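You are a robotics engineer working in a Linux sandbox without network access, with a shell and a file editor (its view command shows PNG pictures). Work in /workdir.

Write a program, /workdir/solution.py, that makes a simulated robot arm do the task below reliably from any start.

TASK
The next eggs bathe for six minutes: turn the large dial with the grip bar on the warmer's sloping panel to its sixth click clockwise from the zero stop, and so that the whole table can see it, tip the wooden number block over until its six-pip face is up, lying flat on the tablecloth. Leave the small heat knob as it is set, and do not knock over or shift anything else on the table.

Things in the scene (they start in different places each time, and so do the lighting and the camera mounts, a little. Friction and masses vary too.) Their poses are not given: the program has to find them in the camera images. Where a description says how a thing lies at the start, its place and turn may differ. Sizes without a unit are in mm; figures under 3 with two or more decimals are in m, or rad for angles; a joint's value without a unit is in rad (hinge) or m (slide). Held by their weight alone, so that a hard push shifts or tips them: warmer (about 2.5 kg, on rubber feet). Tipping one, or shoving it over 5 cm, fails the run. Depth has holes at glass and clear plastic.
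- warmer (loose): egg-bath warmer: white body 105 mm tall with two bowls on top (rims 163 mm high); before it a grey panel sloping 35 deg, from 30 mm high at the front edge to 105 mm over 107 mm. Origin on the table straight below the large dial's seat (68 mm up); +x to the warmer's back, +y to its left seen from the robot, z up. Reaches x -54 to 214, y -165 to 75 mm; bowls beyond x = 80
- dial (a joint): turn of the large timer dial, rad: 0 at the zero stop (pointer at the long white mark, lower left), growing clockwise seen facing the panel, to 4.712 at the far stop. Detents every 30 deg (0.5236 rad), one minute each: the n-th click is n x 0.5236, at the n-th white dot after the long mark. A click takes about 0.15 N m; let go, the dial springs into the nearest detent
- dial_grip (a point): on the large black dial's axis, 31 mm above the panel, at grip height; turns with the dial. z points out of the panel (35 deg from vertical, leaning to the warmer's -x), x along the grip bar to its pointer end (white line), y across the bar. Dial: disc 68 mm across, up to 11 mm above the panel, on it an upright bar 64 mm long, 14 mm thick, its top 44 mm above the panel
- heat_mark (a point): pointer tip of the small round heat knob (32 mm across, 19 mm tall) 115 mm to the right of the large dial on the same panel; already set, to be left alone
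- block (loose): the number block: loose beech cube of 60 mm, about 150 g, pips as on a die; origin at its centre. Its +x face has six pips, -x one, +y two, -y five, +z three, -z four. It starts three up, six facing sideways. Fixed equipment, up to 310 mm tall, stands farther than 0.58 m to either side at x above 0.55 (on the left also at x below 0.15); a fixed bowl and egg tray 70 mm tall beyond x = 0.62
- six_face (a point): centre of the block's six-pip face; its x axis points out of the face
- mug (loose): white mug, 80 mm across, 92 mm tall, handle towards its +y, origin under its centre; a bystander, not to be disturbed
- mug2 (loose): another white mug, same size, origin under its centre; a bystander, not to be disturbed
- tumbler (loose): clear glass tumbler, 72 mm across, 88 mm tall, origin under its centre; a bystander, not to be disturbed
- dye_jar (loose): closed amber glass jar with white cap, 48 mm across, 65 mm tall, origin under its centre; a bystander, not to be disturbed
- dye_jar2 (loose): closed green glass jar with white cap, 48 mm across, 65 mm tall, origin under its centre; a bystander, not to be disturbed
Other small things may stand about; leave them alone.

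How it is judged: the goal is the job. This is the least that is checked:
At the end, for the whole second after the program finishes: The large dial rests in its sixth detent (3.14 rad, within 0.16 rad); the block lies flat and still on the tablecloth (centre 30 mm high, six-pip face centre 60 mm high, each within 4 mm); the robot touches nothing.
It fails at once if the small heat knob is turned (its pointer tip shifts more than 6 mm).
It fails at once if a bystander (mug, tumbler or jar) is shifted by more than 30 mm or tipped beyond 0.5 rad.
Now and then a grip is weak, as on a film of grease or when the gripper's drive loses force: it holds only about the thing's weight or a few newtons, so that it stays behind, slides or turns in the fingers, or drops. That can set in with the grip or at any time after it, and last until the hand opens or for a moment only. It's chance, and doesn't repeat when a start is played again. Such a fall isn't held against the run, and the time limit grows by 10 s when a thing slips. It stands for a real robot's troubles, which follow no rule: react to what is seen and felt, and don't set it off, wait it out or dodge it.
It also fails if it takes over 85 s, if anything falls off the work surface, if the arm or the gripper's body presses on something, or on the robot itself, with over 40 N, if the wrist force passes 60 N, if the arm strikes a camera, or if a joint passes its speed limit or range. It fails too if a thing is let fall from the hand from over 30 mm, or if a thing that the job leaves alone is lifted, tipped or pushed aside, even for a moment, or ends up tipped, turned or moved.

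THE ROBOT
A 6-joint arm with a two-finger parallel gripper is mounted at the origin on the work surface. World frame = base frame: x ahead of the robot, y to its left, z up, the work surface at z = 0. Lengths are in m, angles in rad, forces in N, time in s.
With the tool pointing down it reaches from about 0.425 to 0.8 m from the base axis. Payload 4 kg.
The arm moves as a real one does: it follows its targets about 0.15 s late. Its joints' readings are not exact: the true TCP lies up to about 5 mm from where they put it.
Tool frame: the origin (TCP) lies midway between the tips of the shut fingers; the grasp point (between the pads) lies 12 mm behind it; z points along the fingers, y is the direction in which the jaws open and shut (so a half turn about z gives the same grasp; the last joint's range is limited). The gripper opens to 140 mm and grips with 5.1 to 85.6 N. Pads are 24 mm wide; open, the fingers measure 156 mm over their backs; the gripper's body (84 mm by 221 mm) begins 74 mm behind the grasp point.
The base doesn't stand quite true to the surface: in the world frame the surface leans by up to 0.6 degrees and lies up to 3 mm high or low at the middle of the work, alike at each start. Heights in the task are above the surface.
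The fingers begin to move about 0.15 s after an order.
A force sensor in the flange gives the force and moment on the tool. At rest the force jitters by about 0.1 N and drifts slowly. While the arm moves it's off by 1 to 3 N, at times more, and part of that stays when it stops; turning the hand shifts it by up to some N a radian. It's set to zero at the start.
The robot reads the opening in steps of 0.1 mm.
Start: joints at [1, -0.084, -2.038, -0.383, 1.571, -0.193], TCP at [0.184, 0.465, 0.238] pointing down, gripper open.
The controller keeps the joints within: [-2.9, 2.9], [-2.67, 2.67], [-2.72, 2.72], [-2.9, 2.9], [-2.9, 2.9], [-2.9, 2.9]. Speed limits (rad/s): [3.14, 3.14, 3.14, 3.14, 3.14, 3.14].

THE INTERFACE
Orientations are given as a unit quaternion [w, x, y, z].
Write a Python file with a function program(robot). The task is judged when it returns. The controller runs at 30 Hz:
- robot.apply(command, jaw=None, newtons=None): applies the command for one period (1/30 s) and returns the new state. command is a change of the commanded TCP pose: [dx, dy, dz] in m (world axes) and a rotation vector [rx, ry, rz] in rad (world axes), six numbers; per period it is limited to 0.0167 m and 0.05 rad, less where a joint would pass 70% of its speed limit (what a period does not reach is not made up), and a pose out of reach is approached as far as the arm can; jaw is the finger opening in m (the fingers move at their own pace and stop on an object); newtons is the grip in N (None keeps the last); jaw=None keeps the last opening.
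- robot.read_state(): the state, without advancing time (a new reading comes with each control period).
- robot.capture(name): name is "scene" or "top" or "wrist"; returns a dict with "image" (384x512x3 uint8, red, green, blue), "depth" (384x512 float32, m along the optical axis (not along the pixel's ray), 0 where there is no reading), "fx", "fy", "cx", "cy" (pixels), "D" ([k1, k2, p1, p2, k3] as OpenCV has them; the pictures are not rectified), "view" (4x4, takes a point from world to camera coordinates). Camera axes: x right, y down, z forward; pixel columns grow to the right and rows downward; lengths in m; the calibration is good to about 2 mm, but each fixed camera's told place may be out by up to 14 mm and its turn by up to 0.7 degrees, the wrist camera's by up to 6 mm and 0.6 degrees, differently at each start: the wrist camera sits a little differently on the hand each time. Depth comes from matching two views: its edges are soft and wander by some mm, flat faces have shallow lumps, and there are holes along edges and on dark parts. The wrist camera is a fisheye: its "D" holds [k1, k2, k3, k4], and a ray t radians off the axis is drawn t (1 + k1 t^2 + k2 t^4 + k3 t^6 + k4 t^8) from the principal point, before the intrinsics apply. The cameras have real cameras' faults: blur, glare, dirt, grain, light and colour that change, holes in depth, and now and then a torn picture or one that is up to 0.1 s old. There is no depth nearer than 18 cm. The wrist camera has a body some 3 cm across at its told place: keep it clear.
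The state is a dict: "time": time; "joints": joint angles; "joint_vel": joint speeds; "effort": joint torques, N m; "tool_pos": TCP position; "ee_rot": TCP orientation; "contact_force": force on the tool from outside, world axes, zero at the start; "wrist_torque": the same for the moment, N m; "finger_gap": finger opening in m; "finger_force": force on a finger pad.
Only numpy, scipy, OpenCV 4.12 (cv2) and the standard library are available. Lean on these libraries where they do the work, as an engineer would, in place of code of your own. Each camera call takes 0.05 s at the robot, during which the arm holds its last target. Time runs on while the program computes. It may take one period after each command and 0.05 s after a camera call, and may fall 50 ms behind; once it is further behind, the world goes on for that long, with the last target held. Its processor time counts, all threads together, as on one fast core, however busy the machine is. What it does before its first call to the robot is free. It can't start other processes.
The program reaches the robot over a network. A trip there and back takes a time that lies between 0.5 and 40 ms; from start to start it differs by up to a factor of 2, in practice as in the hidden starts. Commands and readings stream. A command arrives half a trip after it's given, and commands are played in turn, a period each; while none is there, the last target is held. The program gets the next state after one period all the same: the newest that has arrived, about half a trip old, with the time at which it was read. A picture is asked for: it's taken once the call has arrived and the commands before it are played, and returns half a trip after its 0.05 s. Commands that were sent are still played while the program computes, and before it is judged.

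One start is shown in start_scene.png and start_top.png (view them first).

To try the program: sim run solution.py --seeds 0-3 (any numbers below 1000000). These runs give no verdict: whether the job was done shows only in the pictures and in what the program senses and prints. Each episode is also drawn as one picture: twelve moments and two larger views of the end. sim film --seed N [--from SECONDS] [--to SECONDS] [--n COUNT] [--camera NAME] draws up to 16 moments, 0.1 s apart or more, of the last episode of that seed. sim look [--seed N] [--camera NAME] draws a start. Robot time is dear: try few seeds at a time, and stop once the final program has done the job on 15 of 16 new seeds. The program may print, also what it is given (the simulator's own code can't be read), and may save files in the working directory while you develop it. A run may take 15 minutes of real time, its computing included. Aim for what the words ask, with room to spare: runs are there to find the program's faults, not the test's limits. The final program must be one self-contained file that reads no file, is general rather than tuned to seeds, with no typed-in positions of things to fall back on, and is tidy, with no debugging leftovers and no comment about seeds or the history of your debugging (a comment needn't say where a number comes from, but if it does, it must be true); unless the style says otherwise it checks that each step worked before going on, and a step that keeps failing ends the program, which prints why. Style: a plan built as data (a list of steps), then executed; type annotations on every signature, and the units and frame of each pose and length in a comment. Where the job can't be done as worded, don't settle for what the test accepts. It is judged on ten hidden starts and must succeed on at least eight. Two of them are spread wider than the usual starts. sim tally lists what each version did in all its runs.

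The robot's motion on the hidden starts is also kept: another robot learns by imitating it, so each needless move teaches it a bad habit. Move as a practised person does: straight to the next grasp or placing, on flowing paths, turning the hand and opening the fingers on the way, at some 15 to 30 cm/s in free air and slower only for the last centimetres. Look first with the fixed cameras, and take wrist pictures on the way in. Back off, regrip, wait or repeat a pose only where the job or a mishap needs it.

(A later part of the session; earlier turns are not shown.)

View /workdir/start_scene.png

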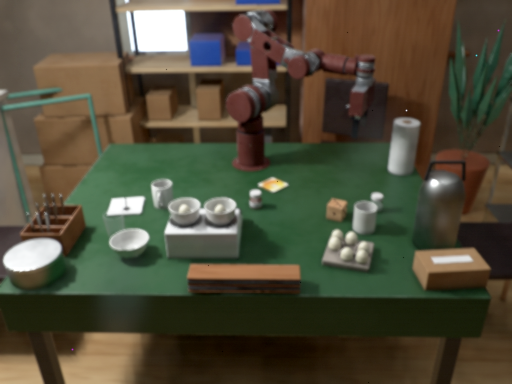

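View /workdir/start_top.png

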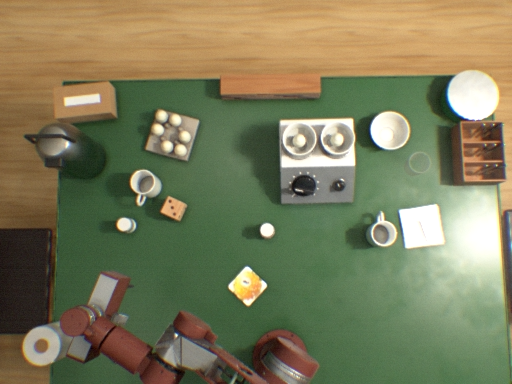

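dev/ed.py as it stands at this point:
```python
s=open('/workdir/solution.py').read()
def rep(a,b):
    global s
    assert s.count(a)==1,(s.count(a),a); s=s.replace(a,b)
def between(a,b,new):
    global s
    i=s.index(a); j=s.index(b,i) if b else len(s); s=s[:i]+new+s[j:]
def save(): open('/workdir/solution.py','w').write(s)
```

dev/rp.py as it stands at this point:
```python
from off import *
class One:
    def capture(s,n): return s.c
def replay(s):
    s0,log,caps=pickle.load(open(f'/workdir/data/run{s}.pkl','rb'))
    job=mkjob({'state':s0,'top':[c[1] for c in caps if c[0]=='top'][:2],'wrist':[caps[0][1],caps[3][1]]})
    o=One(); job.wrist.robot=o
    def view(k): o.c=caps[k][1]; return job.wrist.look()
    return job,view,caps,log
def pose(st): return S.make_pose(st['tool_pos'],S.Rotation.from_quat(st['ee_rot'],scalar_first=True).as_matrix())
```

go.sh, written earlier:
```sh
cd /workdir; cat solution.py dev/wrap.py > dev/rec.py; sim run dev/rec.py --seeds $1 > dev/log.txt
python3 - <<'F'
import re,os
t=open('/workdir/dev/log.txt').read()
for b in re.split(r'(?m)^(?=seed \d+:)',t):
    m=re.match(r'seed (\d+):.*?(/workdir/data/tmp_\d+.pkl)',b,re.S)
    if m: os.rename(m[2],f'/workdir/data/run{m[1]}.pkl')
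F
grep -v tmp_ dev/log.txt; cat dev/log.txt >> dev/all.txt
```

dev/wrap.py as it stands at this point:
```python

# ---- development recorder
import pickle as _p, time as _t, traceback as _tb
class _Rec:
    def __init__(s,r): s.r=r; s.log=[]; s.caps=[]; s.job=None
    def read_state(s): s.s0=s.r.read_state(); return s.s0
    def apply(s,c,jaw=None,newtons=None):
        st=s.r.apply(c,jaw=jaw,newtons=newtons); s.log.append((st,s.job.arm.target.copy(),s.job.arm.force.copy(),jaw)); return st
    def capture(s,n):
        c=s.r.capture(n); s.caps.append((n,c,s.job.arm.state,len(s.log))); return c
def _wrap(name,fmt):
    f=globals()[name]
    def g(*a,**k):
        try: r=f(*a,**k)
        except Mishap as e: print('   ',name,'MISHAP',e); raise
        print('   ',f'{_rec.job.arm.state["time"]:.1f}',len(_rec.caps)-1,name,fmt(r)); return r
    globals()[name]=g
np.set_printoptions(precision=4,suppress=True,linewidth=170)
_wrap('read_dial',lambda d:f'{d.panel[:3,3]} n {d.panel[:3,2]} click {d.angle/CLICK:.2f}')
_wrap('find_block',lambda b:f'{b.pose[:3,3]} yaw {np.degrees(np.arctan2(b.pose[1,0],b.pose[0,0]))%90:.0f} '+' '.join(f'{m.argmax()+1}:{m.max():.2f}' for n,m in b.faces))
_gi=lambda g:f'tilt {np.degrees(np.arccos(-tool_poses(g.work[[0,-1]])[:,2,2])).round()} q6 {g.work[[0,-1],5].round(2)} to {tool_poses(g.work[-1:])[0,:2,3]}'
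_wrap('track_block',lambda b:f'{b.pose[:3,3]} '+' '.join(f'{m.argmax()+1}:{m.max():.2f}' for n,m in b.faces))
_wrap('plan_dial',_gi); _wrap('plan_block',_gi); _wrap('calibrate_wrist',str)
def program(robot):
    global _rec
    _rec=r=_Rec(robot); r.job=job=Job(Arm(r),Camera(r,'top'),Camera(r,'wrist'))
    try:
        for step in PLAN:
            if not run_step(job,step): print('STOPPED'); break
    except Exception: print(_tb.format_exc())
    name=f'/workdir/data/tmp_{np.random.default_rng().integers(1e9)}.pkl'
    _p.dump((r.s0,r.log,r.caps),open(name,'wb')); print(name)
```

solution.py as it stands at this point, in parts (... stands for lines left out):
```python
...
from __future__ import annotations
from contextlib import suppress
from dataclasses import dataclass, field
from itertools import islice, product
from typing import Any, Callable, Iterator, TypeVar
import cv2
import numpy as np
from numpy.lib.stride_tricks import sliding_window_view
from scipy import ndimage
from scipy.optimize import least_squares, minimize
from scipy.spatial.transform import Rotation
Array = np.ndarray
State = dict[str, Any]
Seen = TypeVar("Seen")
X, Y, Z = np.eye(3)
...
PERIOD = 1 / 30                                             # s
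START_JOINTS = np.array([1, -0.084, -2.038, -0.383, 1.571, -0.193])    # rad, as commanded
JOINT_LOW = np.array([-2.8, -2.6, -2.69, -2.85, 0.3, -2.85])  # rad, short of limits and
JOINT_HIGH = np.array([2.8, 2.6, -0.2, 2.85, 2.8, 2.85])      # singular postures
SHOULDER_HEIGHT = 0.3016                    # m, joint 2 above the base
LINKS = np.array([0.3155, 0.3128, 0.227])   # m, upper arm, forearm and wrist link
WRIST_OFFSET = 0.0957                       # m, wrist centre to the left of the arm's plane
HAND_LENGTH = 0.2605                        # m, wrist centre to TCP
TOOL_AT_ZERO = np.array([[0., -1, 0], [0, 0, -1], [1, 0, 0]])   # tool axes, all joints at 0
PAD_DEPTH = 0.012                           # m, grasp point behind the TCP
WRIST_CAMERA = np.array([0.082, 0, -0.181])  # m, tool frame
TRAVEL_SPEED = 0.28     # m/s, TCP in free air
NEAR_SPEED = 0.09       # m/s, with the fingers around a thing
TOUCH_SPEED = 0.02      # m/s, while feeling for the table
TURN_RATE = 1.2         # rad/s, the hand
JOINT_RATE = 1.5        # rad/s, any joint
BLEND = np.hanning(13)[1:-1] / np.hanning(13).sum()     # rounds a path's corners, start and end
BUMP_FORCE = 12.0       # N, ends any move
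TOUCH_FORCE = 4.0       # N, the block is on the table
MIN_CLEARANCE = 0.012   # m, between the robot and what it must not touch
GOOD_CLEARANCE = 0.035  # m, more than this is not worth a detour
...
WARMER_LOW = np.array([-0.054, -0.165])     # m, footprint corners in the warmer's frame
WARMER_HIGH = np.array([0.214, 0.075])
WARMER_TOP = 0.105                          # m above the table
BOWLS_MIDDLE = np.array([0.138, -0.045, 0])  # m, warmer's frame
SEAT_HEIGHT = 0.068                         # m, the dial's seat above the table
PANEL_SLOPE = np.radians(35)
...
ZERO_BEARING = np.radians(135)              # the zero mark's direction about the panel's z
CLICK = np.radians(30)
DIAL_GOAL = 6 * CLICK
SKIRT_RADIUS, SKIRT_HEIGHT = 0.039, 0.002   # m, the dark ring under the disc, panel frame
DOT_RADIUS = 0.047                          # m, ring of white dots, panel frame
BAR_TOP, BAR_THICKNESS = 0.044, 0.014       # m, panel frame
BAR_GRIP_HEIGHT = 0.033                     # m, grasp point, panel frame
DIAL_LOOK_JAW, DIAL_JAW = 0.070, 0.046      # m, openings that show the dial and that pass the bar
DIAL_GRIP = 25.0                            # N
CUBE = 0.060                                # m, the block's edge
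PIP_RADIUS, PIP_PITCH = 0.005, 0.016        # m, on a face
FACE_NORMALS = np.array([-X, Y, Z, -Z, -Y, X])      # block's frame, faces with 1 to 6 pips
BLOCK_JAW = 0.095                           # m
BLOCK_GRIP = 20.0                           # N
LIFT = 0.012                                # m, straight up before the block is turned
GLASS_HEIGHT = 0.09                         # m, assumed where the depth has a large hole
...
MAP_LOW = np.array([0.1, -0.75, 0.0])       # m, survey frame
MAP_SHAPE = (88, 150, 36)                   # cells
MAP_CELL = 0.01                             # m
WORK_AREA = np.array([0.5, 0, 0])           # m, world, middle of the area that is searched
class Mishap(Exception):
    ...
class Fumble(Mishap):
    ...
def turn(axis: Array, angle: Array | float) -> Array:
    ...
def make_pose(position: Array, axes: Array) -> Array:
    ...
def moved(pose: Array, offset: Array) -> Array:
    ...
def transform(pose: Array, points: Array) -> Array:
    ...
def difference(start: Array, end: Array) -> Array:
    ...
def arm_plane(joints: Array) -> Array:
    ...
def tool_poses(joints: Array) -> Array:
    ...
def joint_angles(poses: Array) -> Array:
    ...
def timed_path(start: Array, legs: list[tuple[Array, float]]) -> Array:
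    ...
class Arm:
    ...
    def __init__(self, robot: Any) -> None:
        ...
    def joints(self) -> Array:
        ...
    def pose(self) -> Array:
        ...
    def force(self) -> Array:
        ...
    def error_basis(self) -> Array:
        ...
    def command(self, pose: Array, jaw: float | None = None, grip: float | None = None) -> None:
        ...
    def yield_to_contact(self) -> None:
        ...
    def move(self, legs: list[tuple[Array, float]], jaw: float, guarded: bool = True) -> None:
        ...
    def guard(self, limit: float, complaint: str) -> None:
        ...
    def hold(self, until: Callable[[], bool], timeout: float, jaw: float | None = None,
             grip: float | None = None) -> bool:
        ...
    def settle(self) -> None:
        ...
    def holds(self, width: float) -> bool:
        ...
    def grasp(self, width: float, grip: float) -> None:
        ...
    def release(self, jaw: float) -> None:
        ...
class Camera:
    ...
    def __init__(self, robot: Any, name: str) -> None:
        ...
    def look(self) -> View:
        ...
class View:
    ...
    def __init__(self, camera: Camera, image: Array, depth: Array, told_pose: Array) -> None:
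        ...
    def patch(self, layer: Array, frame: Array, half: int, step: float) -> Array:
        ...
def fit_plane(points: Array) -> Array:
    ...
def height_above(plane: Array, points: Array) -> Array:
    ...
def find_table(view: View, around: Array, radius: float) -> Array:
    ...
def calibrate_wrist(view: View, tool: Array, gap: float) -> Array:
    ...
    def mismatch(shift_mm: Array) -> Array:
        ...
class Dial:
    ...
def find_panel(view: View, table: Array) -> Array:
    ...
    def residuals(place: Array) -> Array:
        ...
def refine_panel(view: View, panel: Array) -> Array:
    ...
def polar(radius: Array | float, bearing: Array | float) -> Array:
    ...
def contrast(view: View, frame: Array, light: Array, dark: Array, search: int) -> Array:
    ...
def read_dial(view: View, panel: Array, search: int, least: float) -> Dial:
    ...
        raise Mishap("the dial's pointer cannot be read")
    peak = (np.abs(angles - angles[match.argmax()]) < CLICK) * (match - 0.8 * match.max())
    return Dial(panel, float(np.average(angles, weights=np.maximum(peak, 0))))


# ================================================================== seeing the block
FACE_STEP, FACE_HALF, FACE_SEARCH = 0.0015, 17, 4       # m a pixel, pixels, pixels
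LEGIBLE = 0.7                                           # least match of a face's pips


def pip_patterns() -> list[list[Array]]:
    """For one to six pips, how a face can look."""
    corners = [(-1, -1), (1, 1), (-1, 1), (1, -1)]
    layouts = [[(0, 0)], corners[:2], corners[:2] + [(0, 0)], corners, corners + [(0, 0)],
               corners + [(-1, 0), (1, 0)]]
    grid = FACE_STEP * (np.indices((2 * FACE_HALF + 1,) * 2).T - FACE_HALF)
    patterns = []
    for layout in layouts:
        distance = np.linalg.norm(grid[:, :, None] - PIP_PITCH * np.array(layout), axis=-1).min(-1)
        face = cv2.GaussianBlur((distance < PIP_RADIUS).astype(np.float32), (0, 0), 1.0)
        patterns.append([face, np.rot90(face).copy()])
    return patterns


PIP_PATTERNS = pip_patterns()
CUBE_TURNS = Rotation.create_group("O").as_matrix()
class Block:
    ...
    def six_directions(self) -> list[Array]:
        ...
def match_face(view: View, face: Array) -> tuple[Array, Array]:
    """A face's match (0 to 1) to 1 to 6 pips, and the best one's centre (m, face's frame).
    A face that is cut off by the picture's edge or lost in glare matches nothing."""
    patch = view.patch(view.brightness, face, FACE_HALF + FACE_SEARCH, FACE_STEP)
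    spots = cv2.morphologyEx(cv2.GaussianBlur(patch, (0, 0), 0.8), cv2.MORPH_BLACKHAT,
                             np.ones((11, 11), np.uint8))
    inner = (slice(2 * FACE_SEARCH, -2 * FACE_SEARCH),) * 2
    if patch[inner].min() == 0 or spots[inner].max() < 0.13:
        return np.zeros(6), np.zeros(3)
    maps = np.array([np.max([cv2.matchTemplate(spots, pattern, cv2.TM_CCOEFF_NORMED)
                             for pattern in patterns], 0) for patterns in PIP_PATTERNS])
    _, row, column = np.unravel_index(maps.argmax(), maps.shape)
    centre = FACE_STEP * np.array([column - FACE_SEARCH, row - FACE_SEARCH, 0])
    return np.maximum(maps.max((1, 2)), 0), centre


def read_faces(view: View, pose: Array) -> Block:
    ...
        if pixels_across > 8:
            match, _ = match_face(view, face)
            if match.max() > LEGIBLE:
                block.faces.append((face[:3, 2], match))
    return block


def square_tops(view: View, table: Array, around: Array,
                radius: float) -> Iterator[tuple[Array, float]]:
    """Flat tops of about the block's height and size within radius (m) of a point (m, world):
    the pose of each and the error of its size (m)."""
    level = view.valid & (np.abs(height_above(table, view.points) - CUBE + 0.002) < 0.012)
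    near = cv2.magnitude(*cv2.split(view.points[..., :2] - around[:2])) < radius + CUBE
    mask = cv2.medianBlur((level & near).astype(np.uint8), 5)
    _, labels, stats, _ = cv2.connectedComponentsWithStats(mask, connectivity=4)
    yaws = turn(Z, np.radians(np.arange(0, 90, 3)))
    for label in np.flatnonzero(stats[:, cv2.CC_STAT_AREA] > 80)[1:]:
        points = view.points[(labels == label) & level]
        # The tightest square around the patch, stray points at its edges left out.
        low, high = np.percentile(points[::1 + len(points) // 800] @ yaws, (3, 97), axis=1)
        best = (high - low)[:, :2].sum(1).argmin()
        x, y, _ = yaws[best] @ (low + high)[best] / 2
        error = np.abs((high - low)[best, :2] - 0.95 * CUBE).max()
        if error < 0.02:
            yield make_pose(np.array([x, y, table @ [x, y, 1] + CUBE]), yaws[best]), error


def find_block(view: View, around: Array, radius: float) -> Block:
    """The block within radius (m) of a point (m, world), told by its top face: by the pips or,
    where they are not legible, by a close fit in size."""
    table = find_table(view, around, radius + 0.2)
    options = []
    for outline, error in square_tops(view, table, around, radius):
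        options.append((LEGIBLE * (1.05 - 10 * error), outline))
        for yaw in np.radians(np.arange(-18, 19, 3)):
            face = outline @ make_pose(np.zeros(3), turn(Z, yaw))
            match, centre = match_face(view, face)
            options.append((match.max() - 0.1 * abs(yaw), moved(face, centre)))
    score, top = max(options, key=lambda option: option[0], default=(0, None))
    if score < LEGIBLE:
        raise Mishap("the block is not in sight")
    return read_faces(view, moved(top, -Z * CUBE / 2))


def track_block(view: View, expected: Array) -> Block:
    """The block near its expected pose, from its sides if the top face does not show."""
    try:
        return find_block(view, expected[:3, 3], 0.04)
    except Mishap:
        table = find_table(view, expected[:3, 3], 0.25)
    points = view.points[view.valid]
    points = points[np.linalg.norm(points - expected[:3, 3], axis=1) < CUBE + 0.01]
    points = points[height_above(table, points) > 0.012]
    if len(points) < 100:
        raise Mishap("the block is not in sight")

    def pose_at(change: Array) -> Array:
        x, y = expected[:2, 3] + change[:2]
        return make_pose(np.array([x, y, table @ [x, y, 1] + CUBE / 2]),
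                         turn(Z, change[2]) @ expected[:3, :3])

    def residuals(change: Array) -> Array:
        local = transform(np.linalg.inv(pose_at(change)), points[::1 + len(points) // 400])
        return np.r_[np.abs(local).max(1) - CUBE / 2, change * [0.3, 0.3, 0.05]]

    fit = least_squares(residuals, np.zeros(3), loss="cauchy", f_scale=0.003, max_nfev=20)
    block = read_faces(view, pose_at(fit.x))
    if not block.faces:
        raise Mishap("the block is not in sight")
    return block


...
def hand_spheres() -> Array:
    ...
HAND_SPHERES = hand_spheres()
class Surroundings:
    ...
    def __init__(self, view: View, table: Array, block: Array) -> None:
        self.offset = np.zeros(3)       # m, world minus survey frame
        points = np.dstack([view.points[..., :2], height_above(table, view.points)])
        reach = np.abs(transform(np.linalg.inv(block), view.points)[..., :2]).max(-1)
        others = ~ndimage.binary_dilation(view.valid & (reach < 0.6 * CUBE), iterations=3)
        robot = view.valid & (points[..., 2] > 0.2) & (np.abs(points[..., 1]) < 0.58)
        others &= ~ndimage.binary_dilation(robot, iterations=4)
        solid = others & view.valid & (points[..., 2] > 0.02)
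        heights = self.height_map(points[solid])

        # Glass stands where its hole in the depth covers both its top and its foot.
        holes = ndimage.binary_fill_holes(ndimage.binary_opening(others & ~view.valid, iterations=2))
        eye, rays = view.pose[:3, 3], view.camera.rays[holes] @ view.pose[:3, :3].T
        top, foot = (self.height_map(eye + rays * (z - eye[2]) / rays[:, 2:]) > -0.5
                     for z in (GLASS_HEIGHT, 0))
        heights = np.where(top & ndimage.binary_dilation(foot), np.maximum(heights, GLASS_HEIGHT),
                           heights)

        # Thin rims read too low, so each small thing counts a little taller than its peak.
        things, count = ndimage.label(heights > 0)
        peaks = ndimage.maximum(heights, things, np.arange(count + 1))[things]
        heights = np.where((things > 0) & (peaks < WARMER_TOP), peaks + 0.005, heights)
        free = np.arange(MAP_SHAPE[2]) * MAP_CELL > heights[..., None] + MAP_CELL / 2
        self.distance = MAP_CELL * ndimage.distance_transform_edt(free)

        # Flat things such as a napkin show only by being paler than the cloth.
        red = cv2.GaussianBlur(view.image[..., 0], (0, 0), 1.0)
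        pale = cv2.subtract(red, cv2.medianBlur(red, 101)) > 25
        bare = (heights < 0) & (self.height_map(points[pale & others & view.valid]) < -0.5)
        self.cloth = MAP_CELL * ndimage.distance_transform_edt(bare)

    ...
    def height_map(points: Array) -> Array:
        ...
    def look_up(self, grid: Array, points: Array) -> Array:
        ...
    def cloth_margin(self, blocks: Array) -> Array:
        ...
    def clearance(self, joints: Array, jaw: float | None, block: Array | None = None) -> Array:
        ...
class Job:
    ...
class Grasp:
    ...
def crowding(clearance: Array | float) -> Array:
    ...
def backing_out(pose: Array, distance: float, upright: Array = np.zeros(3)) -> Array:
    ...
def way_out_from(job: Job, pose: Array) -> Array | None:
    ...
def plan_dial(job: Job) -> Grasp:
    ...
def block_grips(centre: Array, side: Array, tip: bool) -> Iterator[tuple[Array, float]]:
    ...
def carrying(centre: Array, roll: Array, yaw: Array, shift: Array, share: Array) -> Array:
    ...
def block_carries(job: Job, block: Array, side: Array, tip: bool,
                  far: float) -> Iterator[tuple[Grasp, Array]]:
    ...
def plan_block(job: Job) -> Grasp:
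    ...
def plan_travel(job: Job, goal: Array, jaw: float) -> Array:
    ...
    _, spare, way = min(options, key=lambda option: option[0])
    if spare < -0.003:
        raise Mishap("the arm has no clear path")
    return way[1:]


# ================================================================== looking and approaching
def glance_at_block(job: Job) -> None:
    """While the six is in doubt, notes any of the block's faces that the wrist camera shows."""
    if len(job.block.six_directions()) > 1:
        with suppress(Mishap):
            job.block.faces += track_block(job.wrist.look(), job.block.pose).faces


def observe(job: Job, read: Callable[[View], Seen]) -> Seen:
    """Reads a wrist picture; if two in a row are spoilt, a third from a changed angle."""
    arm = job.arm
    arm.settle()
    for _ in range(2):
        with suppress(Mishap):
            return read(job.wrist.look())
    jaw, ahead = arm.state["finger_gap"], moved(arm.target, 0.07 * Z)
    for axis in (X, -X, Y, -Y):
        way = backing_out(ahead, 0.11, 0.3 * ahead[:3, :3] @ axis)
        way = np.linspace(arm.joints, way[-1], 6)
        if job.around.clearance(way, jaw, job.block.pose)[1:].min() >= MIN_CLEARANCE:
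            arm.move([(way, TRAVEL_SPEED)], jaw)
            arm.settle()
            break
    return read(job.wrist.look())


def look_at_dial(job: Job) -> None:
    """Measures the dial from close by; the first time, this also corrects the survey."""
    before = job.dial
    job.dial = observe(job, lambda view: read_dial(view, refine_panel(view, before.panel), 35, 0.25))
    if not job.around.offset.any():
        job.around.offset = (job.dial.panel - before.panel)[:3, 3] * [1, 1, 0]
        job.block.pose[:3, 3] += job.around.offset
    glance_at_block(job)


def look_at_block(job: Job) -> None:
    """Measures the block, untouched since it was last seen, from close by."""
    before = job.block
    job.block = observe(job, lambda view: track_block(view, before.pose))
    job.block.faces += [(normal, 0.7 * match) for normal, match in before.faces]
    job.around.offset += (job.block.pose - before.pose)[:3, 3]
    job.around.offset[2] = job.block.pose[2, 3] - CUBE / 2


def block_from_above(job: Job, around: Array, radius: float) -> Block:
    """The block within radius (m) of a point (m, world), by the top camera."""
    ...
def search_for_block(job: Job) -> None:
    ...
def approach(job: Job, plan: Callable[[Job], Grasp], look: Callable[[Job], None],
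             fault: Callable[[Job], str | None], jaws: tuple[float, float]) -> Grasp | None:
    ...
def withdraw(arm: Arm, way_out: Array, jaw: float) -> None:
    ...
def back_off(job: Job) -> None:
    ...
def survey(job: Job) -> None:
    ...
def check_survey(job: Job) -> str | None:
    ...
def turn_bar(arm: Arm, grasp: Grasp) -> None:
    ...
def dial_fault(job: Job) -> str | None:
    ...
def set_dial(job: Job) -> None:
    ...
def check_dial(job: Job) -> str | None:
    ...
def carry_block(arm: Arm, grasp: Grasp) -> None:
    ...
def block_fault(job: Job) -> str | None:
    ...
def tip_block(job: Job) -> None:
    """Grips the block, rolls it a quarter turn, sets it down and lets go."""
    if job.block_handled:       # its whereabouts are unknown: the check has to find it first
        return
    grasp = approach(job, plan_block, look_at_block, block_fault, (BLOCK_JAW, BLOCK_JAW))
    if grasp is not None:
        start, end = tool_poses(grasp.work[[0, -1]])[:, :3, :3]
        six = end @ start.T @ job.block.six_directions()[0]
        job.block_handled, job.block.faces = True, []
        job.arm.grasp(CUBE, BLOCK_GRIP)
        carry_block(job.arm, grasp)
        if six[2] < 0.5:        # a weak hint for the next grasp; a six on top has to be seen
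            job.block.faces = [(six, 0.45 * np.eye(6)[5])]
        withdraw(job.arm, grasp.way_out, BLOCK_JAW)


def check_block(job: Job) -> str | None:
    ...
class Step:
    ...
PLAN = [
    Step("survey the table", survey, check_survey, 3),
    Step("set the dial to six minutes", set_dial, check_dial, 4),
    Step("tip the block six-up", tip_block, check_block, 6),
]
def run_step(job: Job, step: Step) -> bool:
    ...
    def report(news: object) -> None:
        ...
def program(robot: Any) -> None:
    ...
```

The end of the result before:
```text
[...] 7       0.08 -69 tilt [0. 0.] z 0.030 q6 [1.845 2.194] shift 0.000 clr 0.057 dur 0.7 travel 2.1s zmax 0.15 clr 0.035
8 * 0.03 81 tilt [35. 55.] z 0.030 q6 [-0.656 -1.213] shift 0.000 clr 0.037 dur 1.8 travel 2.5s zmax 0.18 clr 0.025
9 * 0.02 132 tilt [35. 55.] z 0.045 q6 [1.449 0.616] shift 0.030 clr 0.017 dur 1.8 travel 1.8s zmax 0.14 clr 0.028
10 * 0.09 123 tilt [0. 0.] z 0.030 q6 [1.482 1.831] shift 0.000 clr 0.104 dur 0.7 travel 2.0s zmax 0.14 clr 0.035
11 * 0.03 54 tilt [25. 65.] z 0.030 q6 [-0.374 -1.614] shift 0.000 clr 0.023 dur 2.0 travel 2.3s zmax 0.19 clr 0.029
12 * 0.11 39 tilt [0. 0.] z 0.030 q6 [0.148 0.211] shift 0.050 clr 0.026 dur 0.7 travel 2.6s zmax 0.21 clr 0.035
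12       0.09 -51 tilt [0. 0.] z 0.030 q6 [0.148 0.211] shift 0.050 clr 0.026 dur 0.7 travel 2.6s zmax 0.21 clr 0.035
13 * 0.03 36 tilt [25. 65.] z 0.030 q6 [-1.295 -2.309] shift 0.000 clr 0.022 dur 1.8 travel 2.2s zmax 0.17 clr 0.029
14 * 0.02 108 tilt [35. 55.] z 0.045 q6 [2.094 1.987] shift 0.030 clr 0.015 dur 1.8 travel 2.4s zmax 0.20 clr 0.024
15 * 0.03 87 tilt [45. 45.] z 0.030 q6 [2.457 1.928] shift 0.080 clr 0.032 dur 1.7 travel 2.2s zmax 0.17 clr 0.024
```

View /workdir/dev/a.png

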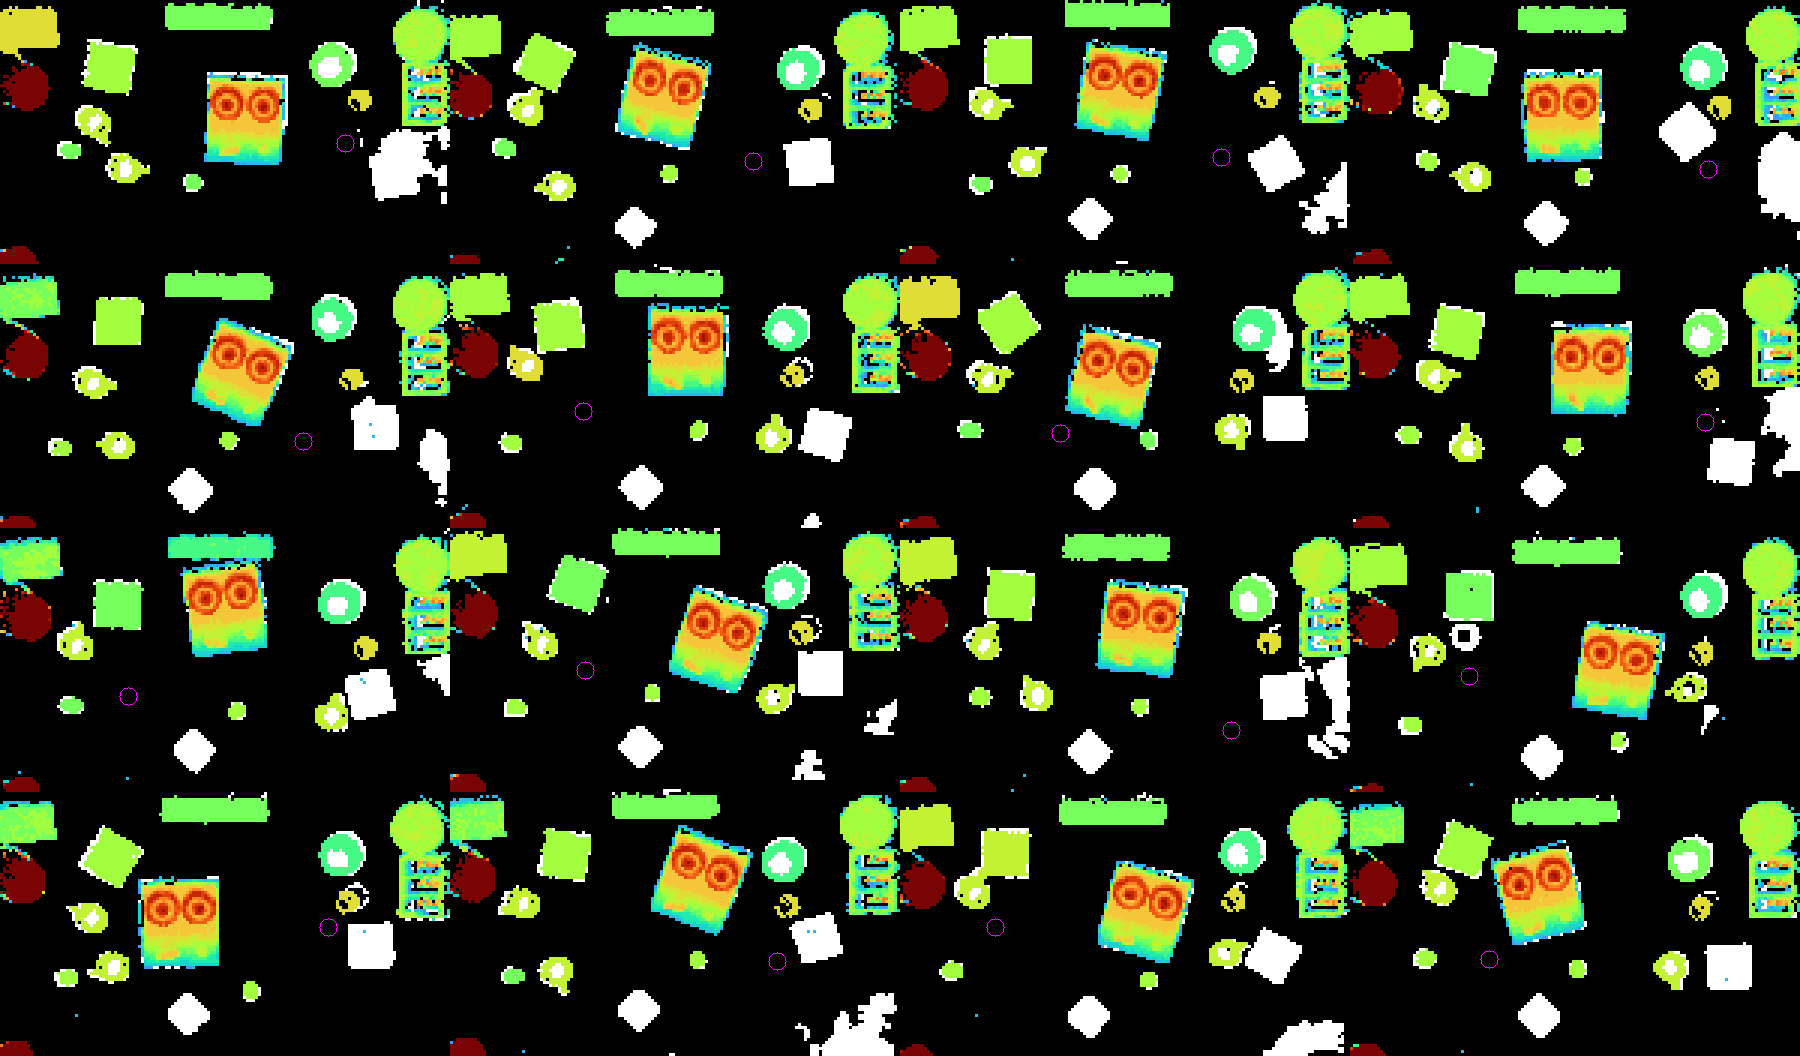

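```bash
cd /workdir; cat > dev/e4.py <<'E'
from ed import *
rep("""        holes = ndimage.binary_fill_holes(ndimage.binary_opening(others & ~view.valid, iterations=2))
""","""        holes = ndimage.binary_opening(others & ~view.valid, iterations=2)
        holes = ndimage.binary_fill_holes(ndimage.binary_closing(holes, iterations=4))
""")
save()
E
(cd dev; python3 e4.py); sed -i "/^_wrap('track_block'/d" dev/wrap.py; bash dev/go.sh 100-107 | grep -v "too little\|calibrate\|printed\|drawn\|survey the table: done"
```

```text
seed 100: ran (15.82 s, 0.17 s of it while the program computed)
  peaks (forces smoothed over 0.04 s; joint_speed as a share of its limit): {'wrist_N': 3.62, 'joint_speed': 0.45}
        0.0 2 read_dial [0.527  0.0907 0.0643] n [-0.5063  0.2694  0.8192] click 1.03
        0.0 2 find_block [0.4372 0.3292 0.0271] yaw 45 3:0.94
        0.0 3 find_block [0.4442 0.3537 0.0363] yaw 45 3:0.97 6:0.94
        0.0 3 plan_dial tilt [35. 35.] q6 [-1.24  1.36] to [0.5164 0.0963]
        2.8 4 read_dial [0.5353 0.1146 0.073 ] n [-0.5114  0.2597  0.8192] click 1.04
        2.8 4 plan_dial tilt [35. 35.] q6 [-1.21  1.38] to [0.5246 0.1201]
        7.9 5 read_dial [0.5353 0.115  0.0722] n [-0.5026  0.2647  0.823 ] click 6.00
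    7.9 s, set the dial to six minutes: done
        7.9 5 plan_block tilt [35. 55.] q6 [1.53 1.64] to [0.4047 0.3629]
        9.5 6 find_block [0.4438 0.3537 0.0351] yaw 45 3:0.92 6:0.88
        9.5 6 plan_block tilt [35. 55.] q6 [1.53 1.64] to [0.4029 0.3635]
        14.5 7 find_block [0.4066 0.3551 0.0366] yaw 6 6:0.94 3:0.89
    14.5 s, tip the block six-up: done
seed 101: ran (16.52 s, 0.12 s of it while the program computed)
  peaks (forces smoothed over 0.04 s; joint_speed as a share of its limit): {'wrist_N': 6.99, 'joint_speed': 0.45}
        0.0 2 read_dial [0.5331 0.0768 0.0687] n [-0.5522  0.1551  0.8192] click -0.03
        0.0 2 find_block [ 0.455  -0.2386  0.0323] yaw 87 3:0.97
        0.0 3 plan_dial tilt [35. 35.] q6 [-2.09  1.07] to [0.5215 0.0801]
        2.9 4 read_dial [0.5331 0.0827 0.0729] n [-0.5527  0.1452  0.8207] click 0.00
        find_block MISHAP the block is not in sight
        2.9 5 plan_dial tilt [35. 35.] q6 [-2.08  1.06] to [0.5215 0.0858]
        8.4 6 read_dial [0.533  0.084  0.0725] n [-0.551   0.1434  0.8221] click 6.01
        8.4 7 find_block [ 0.4588 -0.2332  0.034 ] yaw 87 3:0.90 6:0.96
    8.4 s, set the dial to six minutes: done
        8.4 7 plan_block tilt [35. 55.] q6 [1.16 0.69] to [ 0.4589 -0.2236]
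        10.4 8 find_block [ 0.4568 -0.2338  0.033 ] yaw 87 3:0.97 6:0.90
        10.4 8 plan_block tilt [35. 55.] q6 [1.16 0.69] to [ 0.4607 -0.2248]
        15.2 9 find_block [ 0.4577 -0.2331  0.034 ] yaw 69 6:0.97 3:0.95
    15.2 s, tip the block six-up: done
seed 102: ran (17.26 s, 0.15 s of it while the program computed)
  peaks (forces smoothed over 0.04 s; joint_speed as a share of its limit): {'wrist_N': 6.01, 'joint_speed': 0.47}
        0.0 2 read_dial [0.6338 0.0018 0.0769] n [-0.571  -0.0543  0.8192] click 1.00
        0.0 2 find_block [ 0.4847 -0.3868  0.0368] yaw 9 3:0.96
        0.0 3 plan_dial tilt [35. 35.] q6 [-2.1   0.51] to [0.6218 0.0007]
        3.4 4 read_dial [ 0.6221 -0.0087  0.0723] n [-0.5709 -0.0552  0.8191] click 0.95
        3.4 5 plan_dial tilt [35. 35.] q6 [-2.15  0.49] to [ 0.6101 -0.0099]
        8.5 6 read_dial [ 0.6215 -0.0082  0.0718] n [-0.5692 -0.05    0.8207] click 5.99
        find_block MISHAP the block is not in sight
    8.5 s, set the dial to six minutes: done
        8.5 7 plan_block tilt [35. 55.] q6 [0.61 1.63] to [ 0.4822 -0.3941]
        10.5 8 find_block [ 0.4719 -0.3972  0.0328] yaw 9 3:0.95
        10.5 8 plan_block tilt [35. 55.] q6 [0.61 1.63] to [ 0.4812 -0.394 ]
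        15.9 9 find_block [ 0.4738 -0.3982  0.0338] yaw 21 6:0.97 3:0.88
    15.9 s, tip the block six-up: done
seed 103: ran (16.44 s, 0.18 s of it while the program computed)
  peaks (forces smoothed over 0.04 s; joint_speed as a share of its limit): {'wrist_N': 9.06, 'joint_speed': 0.47}
        0.0 2 read_dial [ 0.4838 -0.0284  0.0654] n [-0.5732 -0.0207  0.8192] click 3.06
        0.0 2 find_block [0.4148 0.4486 0.0347] yaw 3 3:0.97
        0.0 3 find_block [0.4147 0.4264 0.0363] yaw 3 3:0.98 2:0.97
        0.0 3 plan_dial tilt [24. 25.] q6 [-0.93  0.23] to [ 0.4689 -0.0261]
        3.1 4 read_dial [ 0.4833 -0.054   0.0716] n [-0.5725 -0.0194  0.8197] click 3.03
        3.1 4 plan_dial tilt [24. 25.] q6 [-1.01  0.17] to [ 0.4684 -0.0516]
        7.3 5 read_dial [ 0.4829 -0.0547  0.072 ] n [-0.5721 -0.0205  0.82  ] click 6.00
    7.3 s, set the dial to six minutes: done
        7.3 5 plan_block tilt [35. 55.] q6 [-0.71 -1.19] to [0.4137 0.4329]
        10.3 6 find_block [0.4152 0.4299 0.0354] yaw 3 6:0.92
        10.3 6 plan_block tilt [35. 55.] q6 [-0.71 -1.17] to [0.4147 0.4397]
        15.1 7 find_block [0.4188 0.4308 0.036 ] yaw 3 6:0.96 3:0.96
    15.1 s, tip the block six-up: done
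seed 104: ran (17.93 s, 0.17 s of it while the program computed)
  peaks (forces smoothed over 0.04 s; joint_speed as a share of its limit): {'wrist_N': 7.15, 'joint_speed': 0.48}
        0.0 2 read_dial [0.5466 0.0093 0.0574] n [-0.5722  0.0399  0.8192] click 1.09
        0.0 2 find_block [0.4378 0.4686 0.0234] yaw 81 3:0.93
        0.0 3 find_block [0.4568 0.465  0.0395] yaw 81 3:0.97 2:0.95
        0.0 3 plan_dial tilt [35. 35.] q6 [-1.89  0.68] to [0.5346 0.0101]
        3.2 4 read_dial [0.563  0.0041 0.0733] n [-0.5787  0.0404  0.8145] click 1.00
        3.2 4 plan_dial tilt [35. 35.] q6 [-1.94  0.68] to [0.5508 0.005 ]
        8.4 5 read_dial [0.5628 0.0033 0.0728] n [-0.5701  0.0487  0.8201] click 5.97
    8.4 s, set the dial to six minutes: done
        8.4 5 plan_block tilt [25. 65.] q6 [-0.61 -1.57] to [0.415  0.4194]
        11.5 6 find_block [0.4573 0.4644 0.0367] yaw 81 3:0.87 6:0.89
        11.5 6 plan_block tilt [25. 65.] q6 [-0.61 -1.57] to [0.4181 0.4204]
        16.6 7 find_block [0.4187 0.4273 0.0377] yaw 12 6:0.94 3:0.95
    16.6 s, tip the block six-up: done
seed 105: ran (16.46 s, 0.09 s of it while the program computed)
  peaks (forces smoothed over 0.04 s; joint_speed as a share of its limit): {'wrist_N': 6.07, 'joint_speed': 0.48}
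        0.0 2 read_dial [0.636  0.2127 0.0676] n [-0.5609  0.1198  0.8192] click 0.56
        0.0 2 find_block [ 0.4338 -0.249   0.0246] yaw 81 3:0.96
        0.0 3 plan_dial tilt [35. 35.] q6 [-1.64  1.21] to [0.6242 0.2152]
        2.7 4 read_dial [0.6193 0.1945 0.0725] n [-0.5504  0.115   0.8269] click 0.45
        2.7 5 plan_dial tilt [34. 34.] q6 [-1.72  1.19] to [0.6077 0.1969]
        8.1 6 read_dial [0.6194 0.1958 0.0722] n [-0.5614  0.1163  0.8193] click 5.99
        find_block MISHAP the block is not in sight
    8.1 s, set the dial to six minutes: done
        8.1 7 plan_block tilt [45. 45.] q6 [1.21 0.55] to [ 0.4183 -0.2587]
        10.4 8 find_block [ 0.4211 -0.2696  0.0326] yaw 81 3:0.91 6:0.97
        10.4 8 plan_block tilt [45. 45.] q6 [1.21 0.56] to [ 0.4224 -0.2612]
        15.1 9 find_block [ 0.4206 -0.2671  0.0336] yaw 81 6:0.96 3:0.97
    15.1 s, tip the block six-up: done
seed 106: ran (16.87 s, 0.17 s of it while the program computed)
  peaks (forces smoothed over 0.04 s; joint_speed as a share of its limit): {'wrist_N': 8.06, 'joint_speed': 0.48}
        0.0 2 read_dial [ 0.5727 -0.0123  0.0638] n [-0.5711  0.0531  0.8192] click 2.05
        0.0 2 find_block [0.4684 0.2415 0.0288] yaw 69 3:0.97
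        0.0 3 find_block [0.4661 0.2528 0.0331] yaw 69 3:0.96 2:0.93
        0.0 3 plan_dial tilt [35. 35.] q6 [-1.39  0.67] to [ 0.5607 -0.0111]
        3.3 4 read_dial [ 0.5728 -0.0032  0.0727] n [-0.5695  0.0331  0.8213] click 2.04
        3.3 4 plan_dial tilt [35. 35.] q6 [-1.42  0.65] to [ 0.5608 -0.0025]
        8.0 5 read_dial [ 0.5734 -0.003   0.073 ] n [-0.578   0.0353  0.8153] click 6.00
    8.0 s, set the dial to six minutes: done
        8.0 5 plan_block tilt [45. 45.] q6 [2.62 1.53] to [0.4687 0.2591]
        10.5 6 find_block [0.4685 0.2512 0.0346] yaw 69 3:0.97 6:0.97
        10.5 6 plan_block tilt [45. 45.] q6 [2.62 1.53] to [0.4687 0.2597]
        15.5 7 find_block [0.4715 0.252  0.0364] yaw 0 6:0.96 3:0.98
    15.5 s, tip the block six-up: done
seed 107: ran (20.51 s, 0.18 s of it while the program computed)
  peaks (forces smoothed over 0.04 s; joint_speed as a share of its limit): {'wrist_N': 11.23, 'joint_speed': 0.49}
        0.0 2 read_dial [ 0.5683 -0.0114  0.0624] n [-0.4976 -0.2852  0.8192] click 1.03
        0.0 2 find_block [ 0.3741 -0.3556  0.0284] yaw 36 3:0.96
        0.0 3 plan_dial tilt [35. 35.] q6 [-2.67 -0.07] to [ 0.5578 -0.0174]
        3.2 4 read_dial [0.5693 0.0069 0.0727] n [-0.493  -0.2939  0.8189] click 1.00
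        find_block MISHAP the block is not in sight
        3.2 5 plan_dial tilt [35. 35.] q6 [-2.67 -0.05] to [0.559  0.0008]
        8.4 6 read_dial [0.5704 0.0077 0.0733] n [-0.502  -0.2938  0.8134] click 5.97
        find_block MISHAP the block is not in sight
    8.4 s, set the dial to six minutes: done
        8.4 7 plan_block tilt [45. 45.] q6 [-1.1  -2.03] to [ 0.3821 -0.3323]
        10.6 8 find_block [ 0.3774 -0.3375  0.0331] yaw 36 3:0.97 5:0.92
        10.6 8 plan_block tilt [35. 55.] q6 [ 0.03 -0.04] to [ 0.3316 -0.3695]
        13.4 9 find_block [ 0.3768 -0.3375  0.0344] yaw 36 3:0.96 6:0.83
        13.4 9 plan_block tilt [35. 55.] q6 [ 0.02 -0.04] to [ 0.331  -0.3696]
        19.2 10 find_block [ 0.3369 -0.3759  0.0335] yaw 36 6:0.98 3:0.97
    19.2 s, tip the block six-up: done
8 run
```

```bash
cd /workdir; python3 - <<'E'
import sys; sys.path.insert(0,'dev')
from rp import *
ims=[]
for s,k in((102,7),(102,8),(105,7),(107,7),(103,6),(107,9)):
    job,view,caps,log=replay(s); v=view(k); ims.append(v.image[...,::-1])
cv2.imwrite('dev/a.png',cv2.resize(np.vstack([np.hstack(ims[:3]),np.hstack(ims[3:])]),None,fx=1.3,fy=1.3,interpolation=cv2.INTER_CUBIC))
S.LEGIBLE=0.5
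job,view,caps,log=replay(102); v=view(8); b=S.find_block(v,np.array([.47,-.397,.03]),.04); print(b.faces)
E
```

View /workdir/dev/a.png

```text
[(array([0., 0., 1.]), array([0.49 , 0.785, 0.951, 0.509, 0.716, 0.356], dtype=float32)), (array([-0.156,  0.988,  0.   ]), array([0.   , 0.381, 0.199, 0.527, 0.385, 0.609], dtype=float32))]
```

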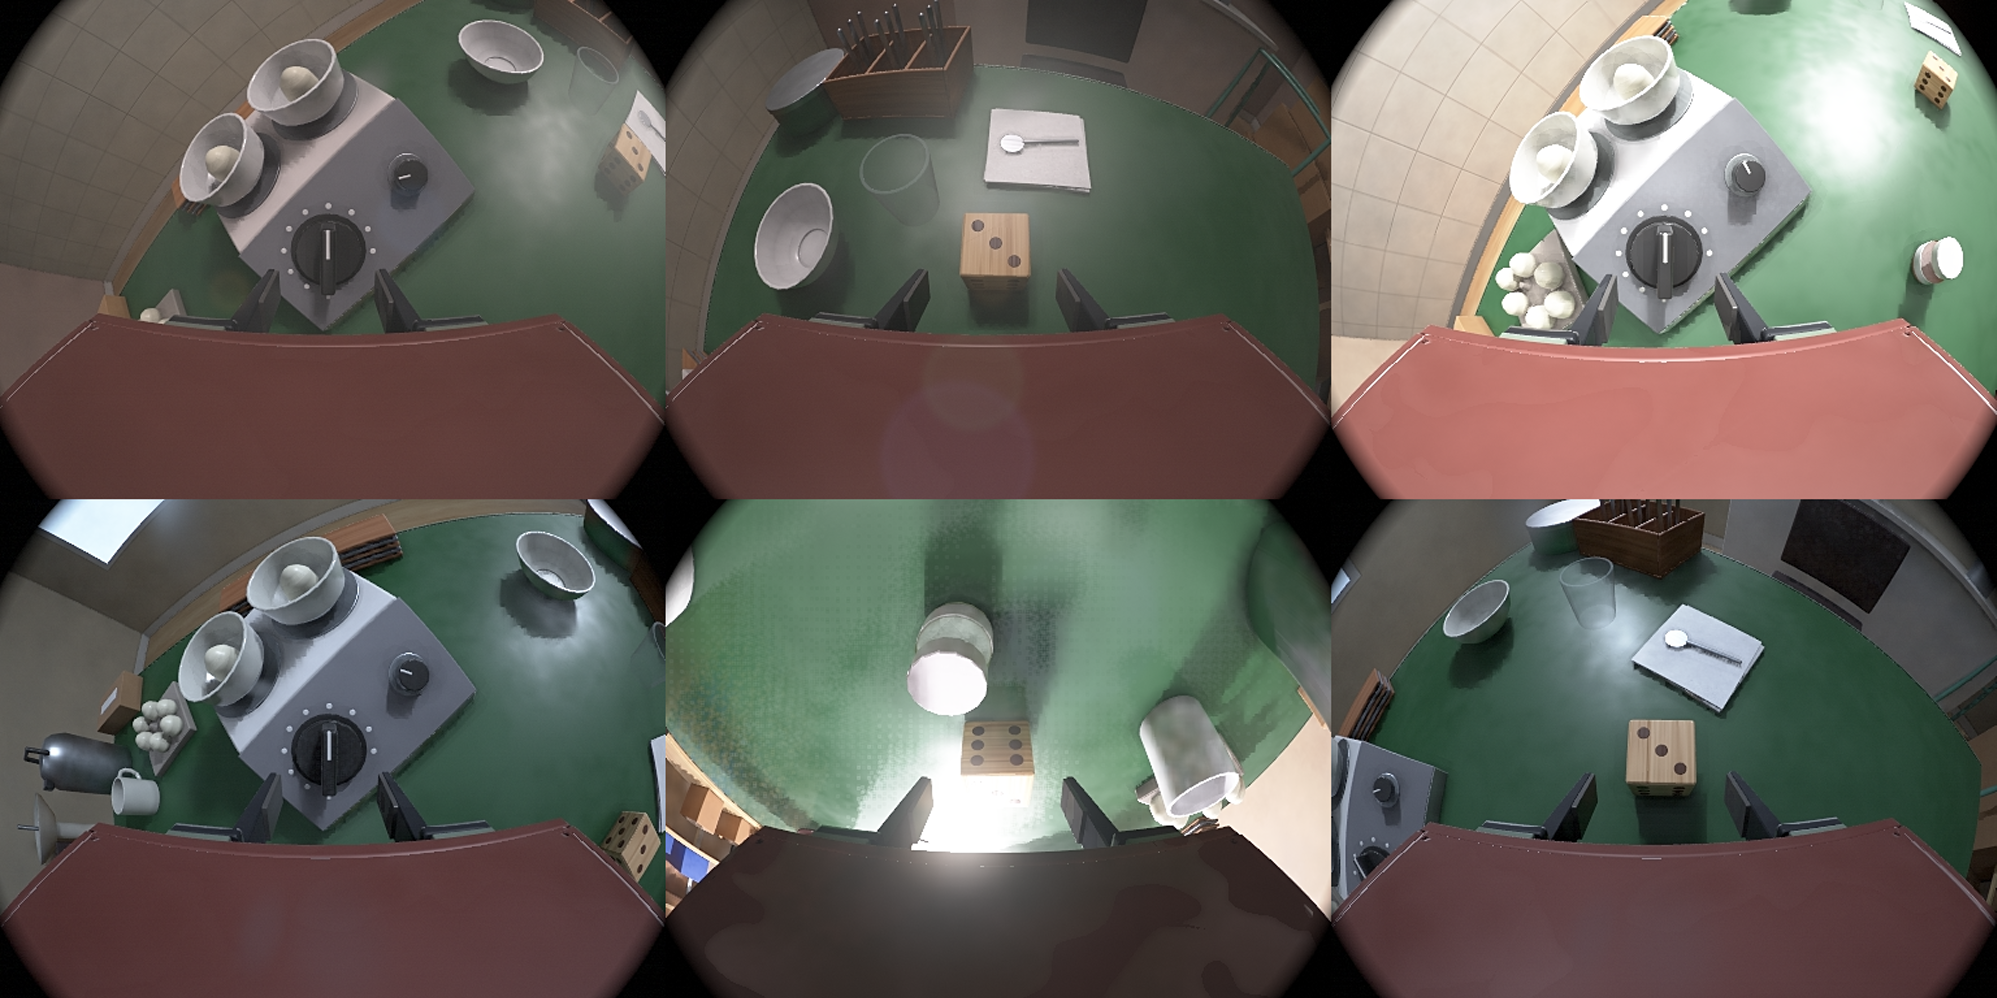

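```bash
cd /workdir; cat > dev/e5.py <<'E'
from ed import *
rep('''    """A face's match (0 to 1) to 1 to 6 pips, and the best one's centre (m, face's frame).
    A face that is cut off by the picture's edge or lost in glare matches nothing."""''','''    """A face's match (0 to 1) to each of the 6 x 2 pip patterns, and the best one's centre (m,
    face's frame). A face cut off by the picture's edge or lost in glare matches nothing."""''')
rep("spots[inner].max() < 0.13:\n        return np.zeros(6), np.zeros(3)","spots[inner].max() < 0.11:\n        return np.zeros((6, 2)), np.zeros(3)")
between("    maps = np.array([np.max([cv2.matchT","def square_tops",'''    maps = np.array([[cv2.matchTemplate(spots, pattern, cv2.TM_CCOEFF_NORMED)
                      for pattern in patterns] for patterns in PIP_PATTERNS])
    *_, row, column = np.unravel_index(maps.argmax(), maps.shape)
    centre = FACE_STEP * np.array([column - FACE_SEARCH, row - FACE_SEARCH, 0])
    return np.maximum(maps.max((2, 3)), 0), centre


def read_faces(view: View, pose: Array, least: float) -> Block:
    """The block at this pose, with the faces whose pips match at least that well (0 to 1)."""
    block = Block(pose, [])
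    for axes in [np.eye(3), *(turn(Z, np.arange(4) * np.pi / 2) @ turn(Y, np.pi / 2))]:
        face = moved(pose @ make_pose(np.zeros(3), axes), Z * CUBE / 2)
        sight = view.pose[:3, 3] - face[:3, 3]
        pixels_across = view.camera.matrix[0, 0] * CUBE * (sight @ face[:3, 2]) / (sight @ sight)
        match = match_face(view, face)[0] if pixels_across > 8 else np.zeros((6, 2))
        if match.max() > least:
            block.faces.append((face[:3, 2], match.max(1)))
        if match[2].max() == match.max() > LEGIBLE:
            # The three's pips run from -x-y to +x+y of the block, which tells the six's axis.
            block.faces += [(sign * face[:3, match[2].argmax()], SIX_HINT) for sign in (1, -1)]
    return block


''')
rep("return read_faces(view, moved(top, -Z * CUBE / 2))","return read_faces(view, moved(top, -Z * CUBE / 2), 0.8 * LEGIBLE)")
rep("read_faces(view, pose_at(fit.x))","read_faces(view, pose_at(fit.x), LEGIBLE)")
rep("# least match of a face's pips\n","# least match of a face's pips\nSIX_HINT = 0.45 * np.eye(6)[5]                          # a match that only breaks ties\n")
rep("[(six, 0.45 * np.eye(6)[5])]","[(six, SIX_HINT)]")
rep("For one to six pips, how a face can look.","For one to six pips, how a face looks: as it is, and turned by a quarter.")
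between("def glance_at_block","def look_at_dial",'''def glance_at_block(job: Job) -> None:
    """While the six is in doubt, notes any of the block's faces that the wrist camera shows."""
    if len(job.block.six_directions()) == 1:
        return
    view = job.wrist.look()
    try:
        job.block.faces += track_block(view, job.block.pose).faces
    except Mishap:
        if job.around.offset.any():     # no depth at the picture's rim, but the place is known
            nearby = moved(job.block.pose, 0.007 * np.array(list(product((0, 1, -1), repeat=3))))
            job.block.faces += max((read_faces(view, pose, LEGIBLE).faces for pose in nearby),
                                   key=lambda faces: sum(match.max() ** 4 for _, match in faces))


def change_angle(job: Job) -> None:
    """Swings the hand to look at the same spot from another side, if there is room."""
    arm = job.arm
    jaw, ahead = arm.state["finger_gap"], moved(arm.target, 0.07 * Z)
    for axis in (X, -X, Y, -Y):
        way = np.linspace(arm.joints, backing_out(ahead, 0.11, 0.4 * ahead[:3, :3] @ axis)[-1], 6)
        if job.around.clearance(way[1:], jaw, job.block.pose).min() >= MIN_CLEARANCE:
            arm.move([(way, TRAVEL_SPEED)], jaw)
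            arm.settle()
            return


def observe(job: Job, read: Callable[[View], Seen]) -> Seen:
    """Reads a wrist picture; if two in a row are spoilt, a third from a changed angle."""
    job.arm.settle()
    for _ in range(2):
        with suppress(Mishap):
            return read(job.wrist.look())
    change_angle(job)
    return read(job.wrist.look())


''')
rep("""    job.around.offset[2] = job.block.pose[2, 3] - CUBE / 2
""","""    job.around.offset[2] = job.block.pose[2, 3] - CUBE / 2
    if len(job.block.six_directions()) > 1:
        change_angle(job)
        glance_at_block(job)
""")
save()
E
(cd dev; python3 e5.py); cat > dev/gl.py <<'E'
from rp import *
import glob,re
for s in sorted(int(re.findall(r'\d+',f)[0]) for f in glob.glob('/workdir/data/run*.pkl')):
    job,view,caps,log=replay(s); n0=len(job.block.six_directions()); o=''
    G=np.array([[l[0]['time'],l[0]['finger_gap'],l[0]['finger_force'],l[3] if l[3] is not None else -1] for l in log]); h=G[G[:,3]==-1]; h=h[h[:,2]>0]
    for lo,hi in((0,.04),(.04,.1)):
        g=h[(h[:,1]>lo)&(h[:,1]<hi)]; o+=f' gap {g[:,1].min()*1e3:.1f}-{g[:,1].max()*1e3:.1f} F {g[:,2].min():.0f}'
    if n0>1:
        v=view(4); d=S.read_dial(v,S.refine_panel(v,job.dial.panel),35,.25); job.around.offset=(d.panel-job.dial.panel)[:3,3]*[1,1,0]; job.block.pose[:3,3]+=job.around.offset
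        for k in(5,7):
            n=len(job.block.faces); view(k); t=time.process_time(); S.glance_at_block(job); o+=f' | {time.process_time()-t:.2f} '+' '.join(f'{m.argmax()+1}:{m.max():.2f}' for _,m in job.block.faces[n:] if m.max()>.46)
    print(s,n0,len(job.block.six_directions()),job.block.six_directions()[0],o)
E
python3 dev/gl.py
```

```text
0 2 1 [-0.208  0.978  0.   ]  gap 13.9-13.9 F 25 gap 60.1-60.1 F 20 | 0.01  | 0.02 3:0.78 6:0.97
1 2 1 [0.259 0.966 0.   ]  gap 13.9-14.0 F 25 gap 59.9-59.9 F 20 | 0.02  | 0.05 3:0.98 6:0.96
4 2 1 [0.777 0.629 0.   ]  gap 13.9-13.9 F 25 gap 60.3-60.5 F 20 | 0.01  | 0.06 3:0.76 6:0.95 2:0.84
6 1 1 [0.309 0.951 0.   ]  gap 13.9-13.9 F 25 gap 59.9-59.9 F 20
7 2 1 [-0.358  0.934  0.   ]  gap 13.9-13.9 F 25 gap 59.9-59.9 F 20 | 0.01  | 0.02 3:0.97 6:0.94
9 1 1 [-0.669  0.743  0.   ]  gap 13.9-13.9 F 25 gap 59.9-60.1 F 20
11 1 1 [0.588 0.809 0.   ]  gap 15.0-15.5 F 24 gap 59.9-59.9 F 20
12 2 1 [0.777 0.629 0.   ]  gap 13.9-13.9 F 25 gap 60.1-60.2 F 20 | 0.01  | 0.05 3:0.95 6:0.92 2:0.92
14 1 1 [-0.309  0.951  0.   ]  gap 13.9-13.9 F 25 gap 59.9-60.1 F 20
100 1 1 [-0.707  0.707  0.   ]  gap 13.9-13.9 F 25 gap 59.9-59.9 F 20
101 2 1 [0.052 0.999 0.   ]  gap 13.9-13.9 F 25 gap 59.9-59.9 F 20 | 0.16  | 0.05 3:0.90 6:0.96
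102 2 2 [ 0.156 -0.988  0.   ]  gap 13.9-13.9 F 25 gap 59.9-59.9 F 20 | 0.01  | 0.02 3:0.95
103 1 1 [-0.052  0.999  0.   ]  gap 13.9-13.9 F 25 gap 59.9-60.1 F 17
104 1 1 [0.156 0.988 0.   ]  gap 13.9-13.9 F 25 gap 59.9-59.9 F 20
105 2 1 [0.156 0.988 0.   ]  gap 13.9-13.9 F 25 gap 59.9-59.9 F 20 | 0.01  | 0.02 3:0.95 6:0.98
106 1 1 [0.358 0.934 0.   ]  gap 13.9-13.9 F 25 gap 59.9-59.9 F 20
107 2 1 [-0.588  0.809  0.   ]  gap 13.9-13.9 F 25 gap 60.1-60.1 F 20 | 0.24  | 0.17 3:0.97 5:0.96
```

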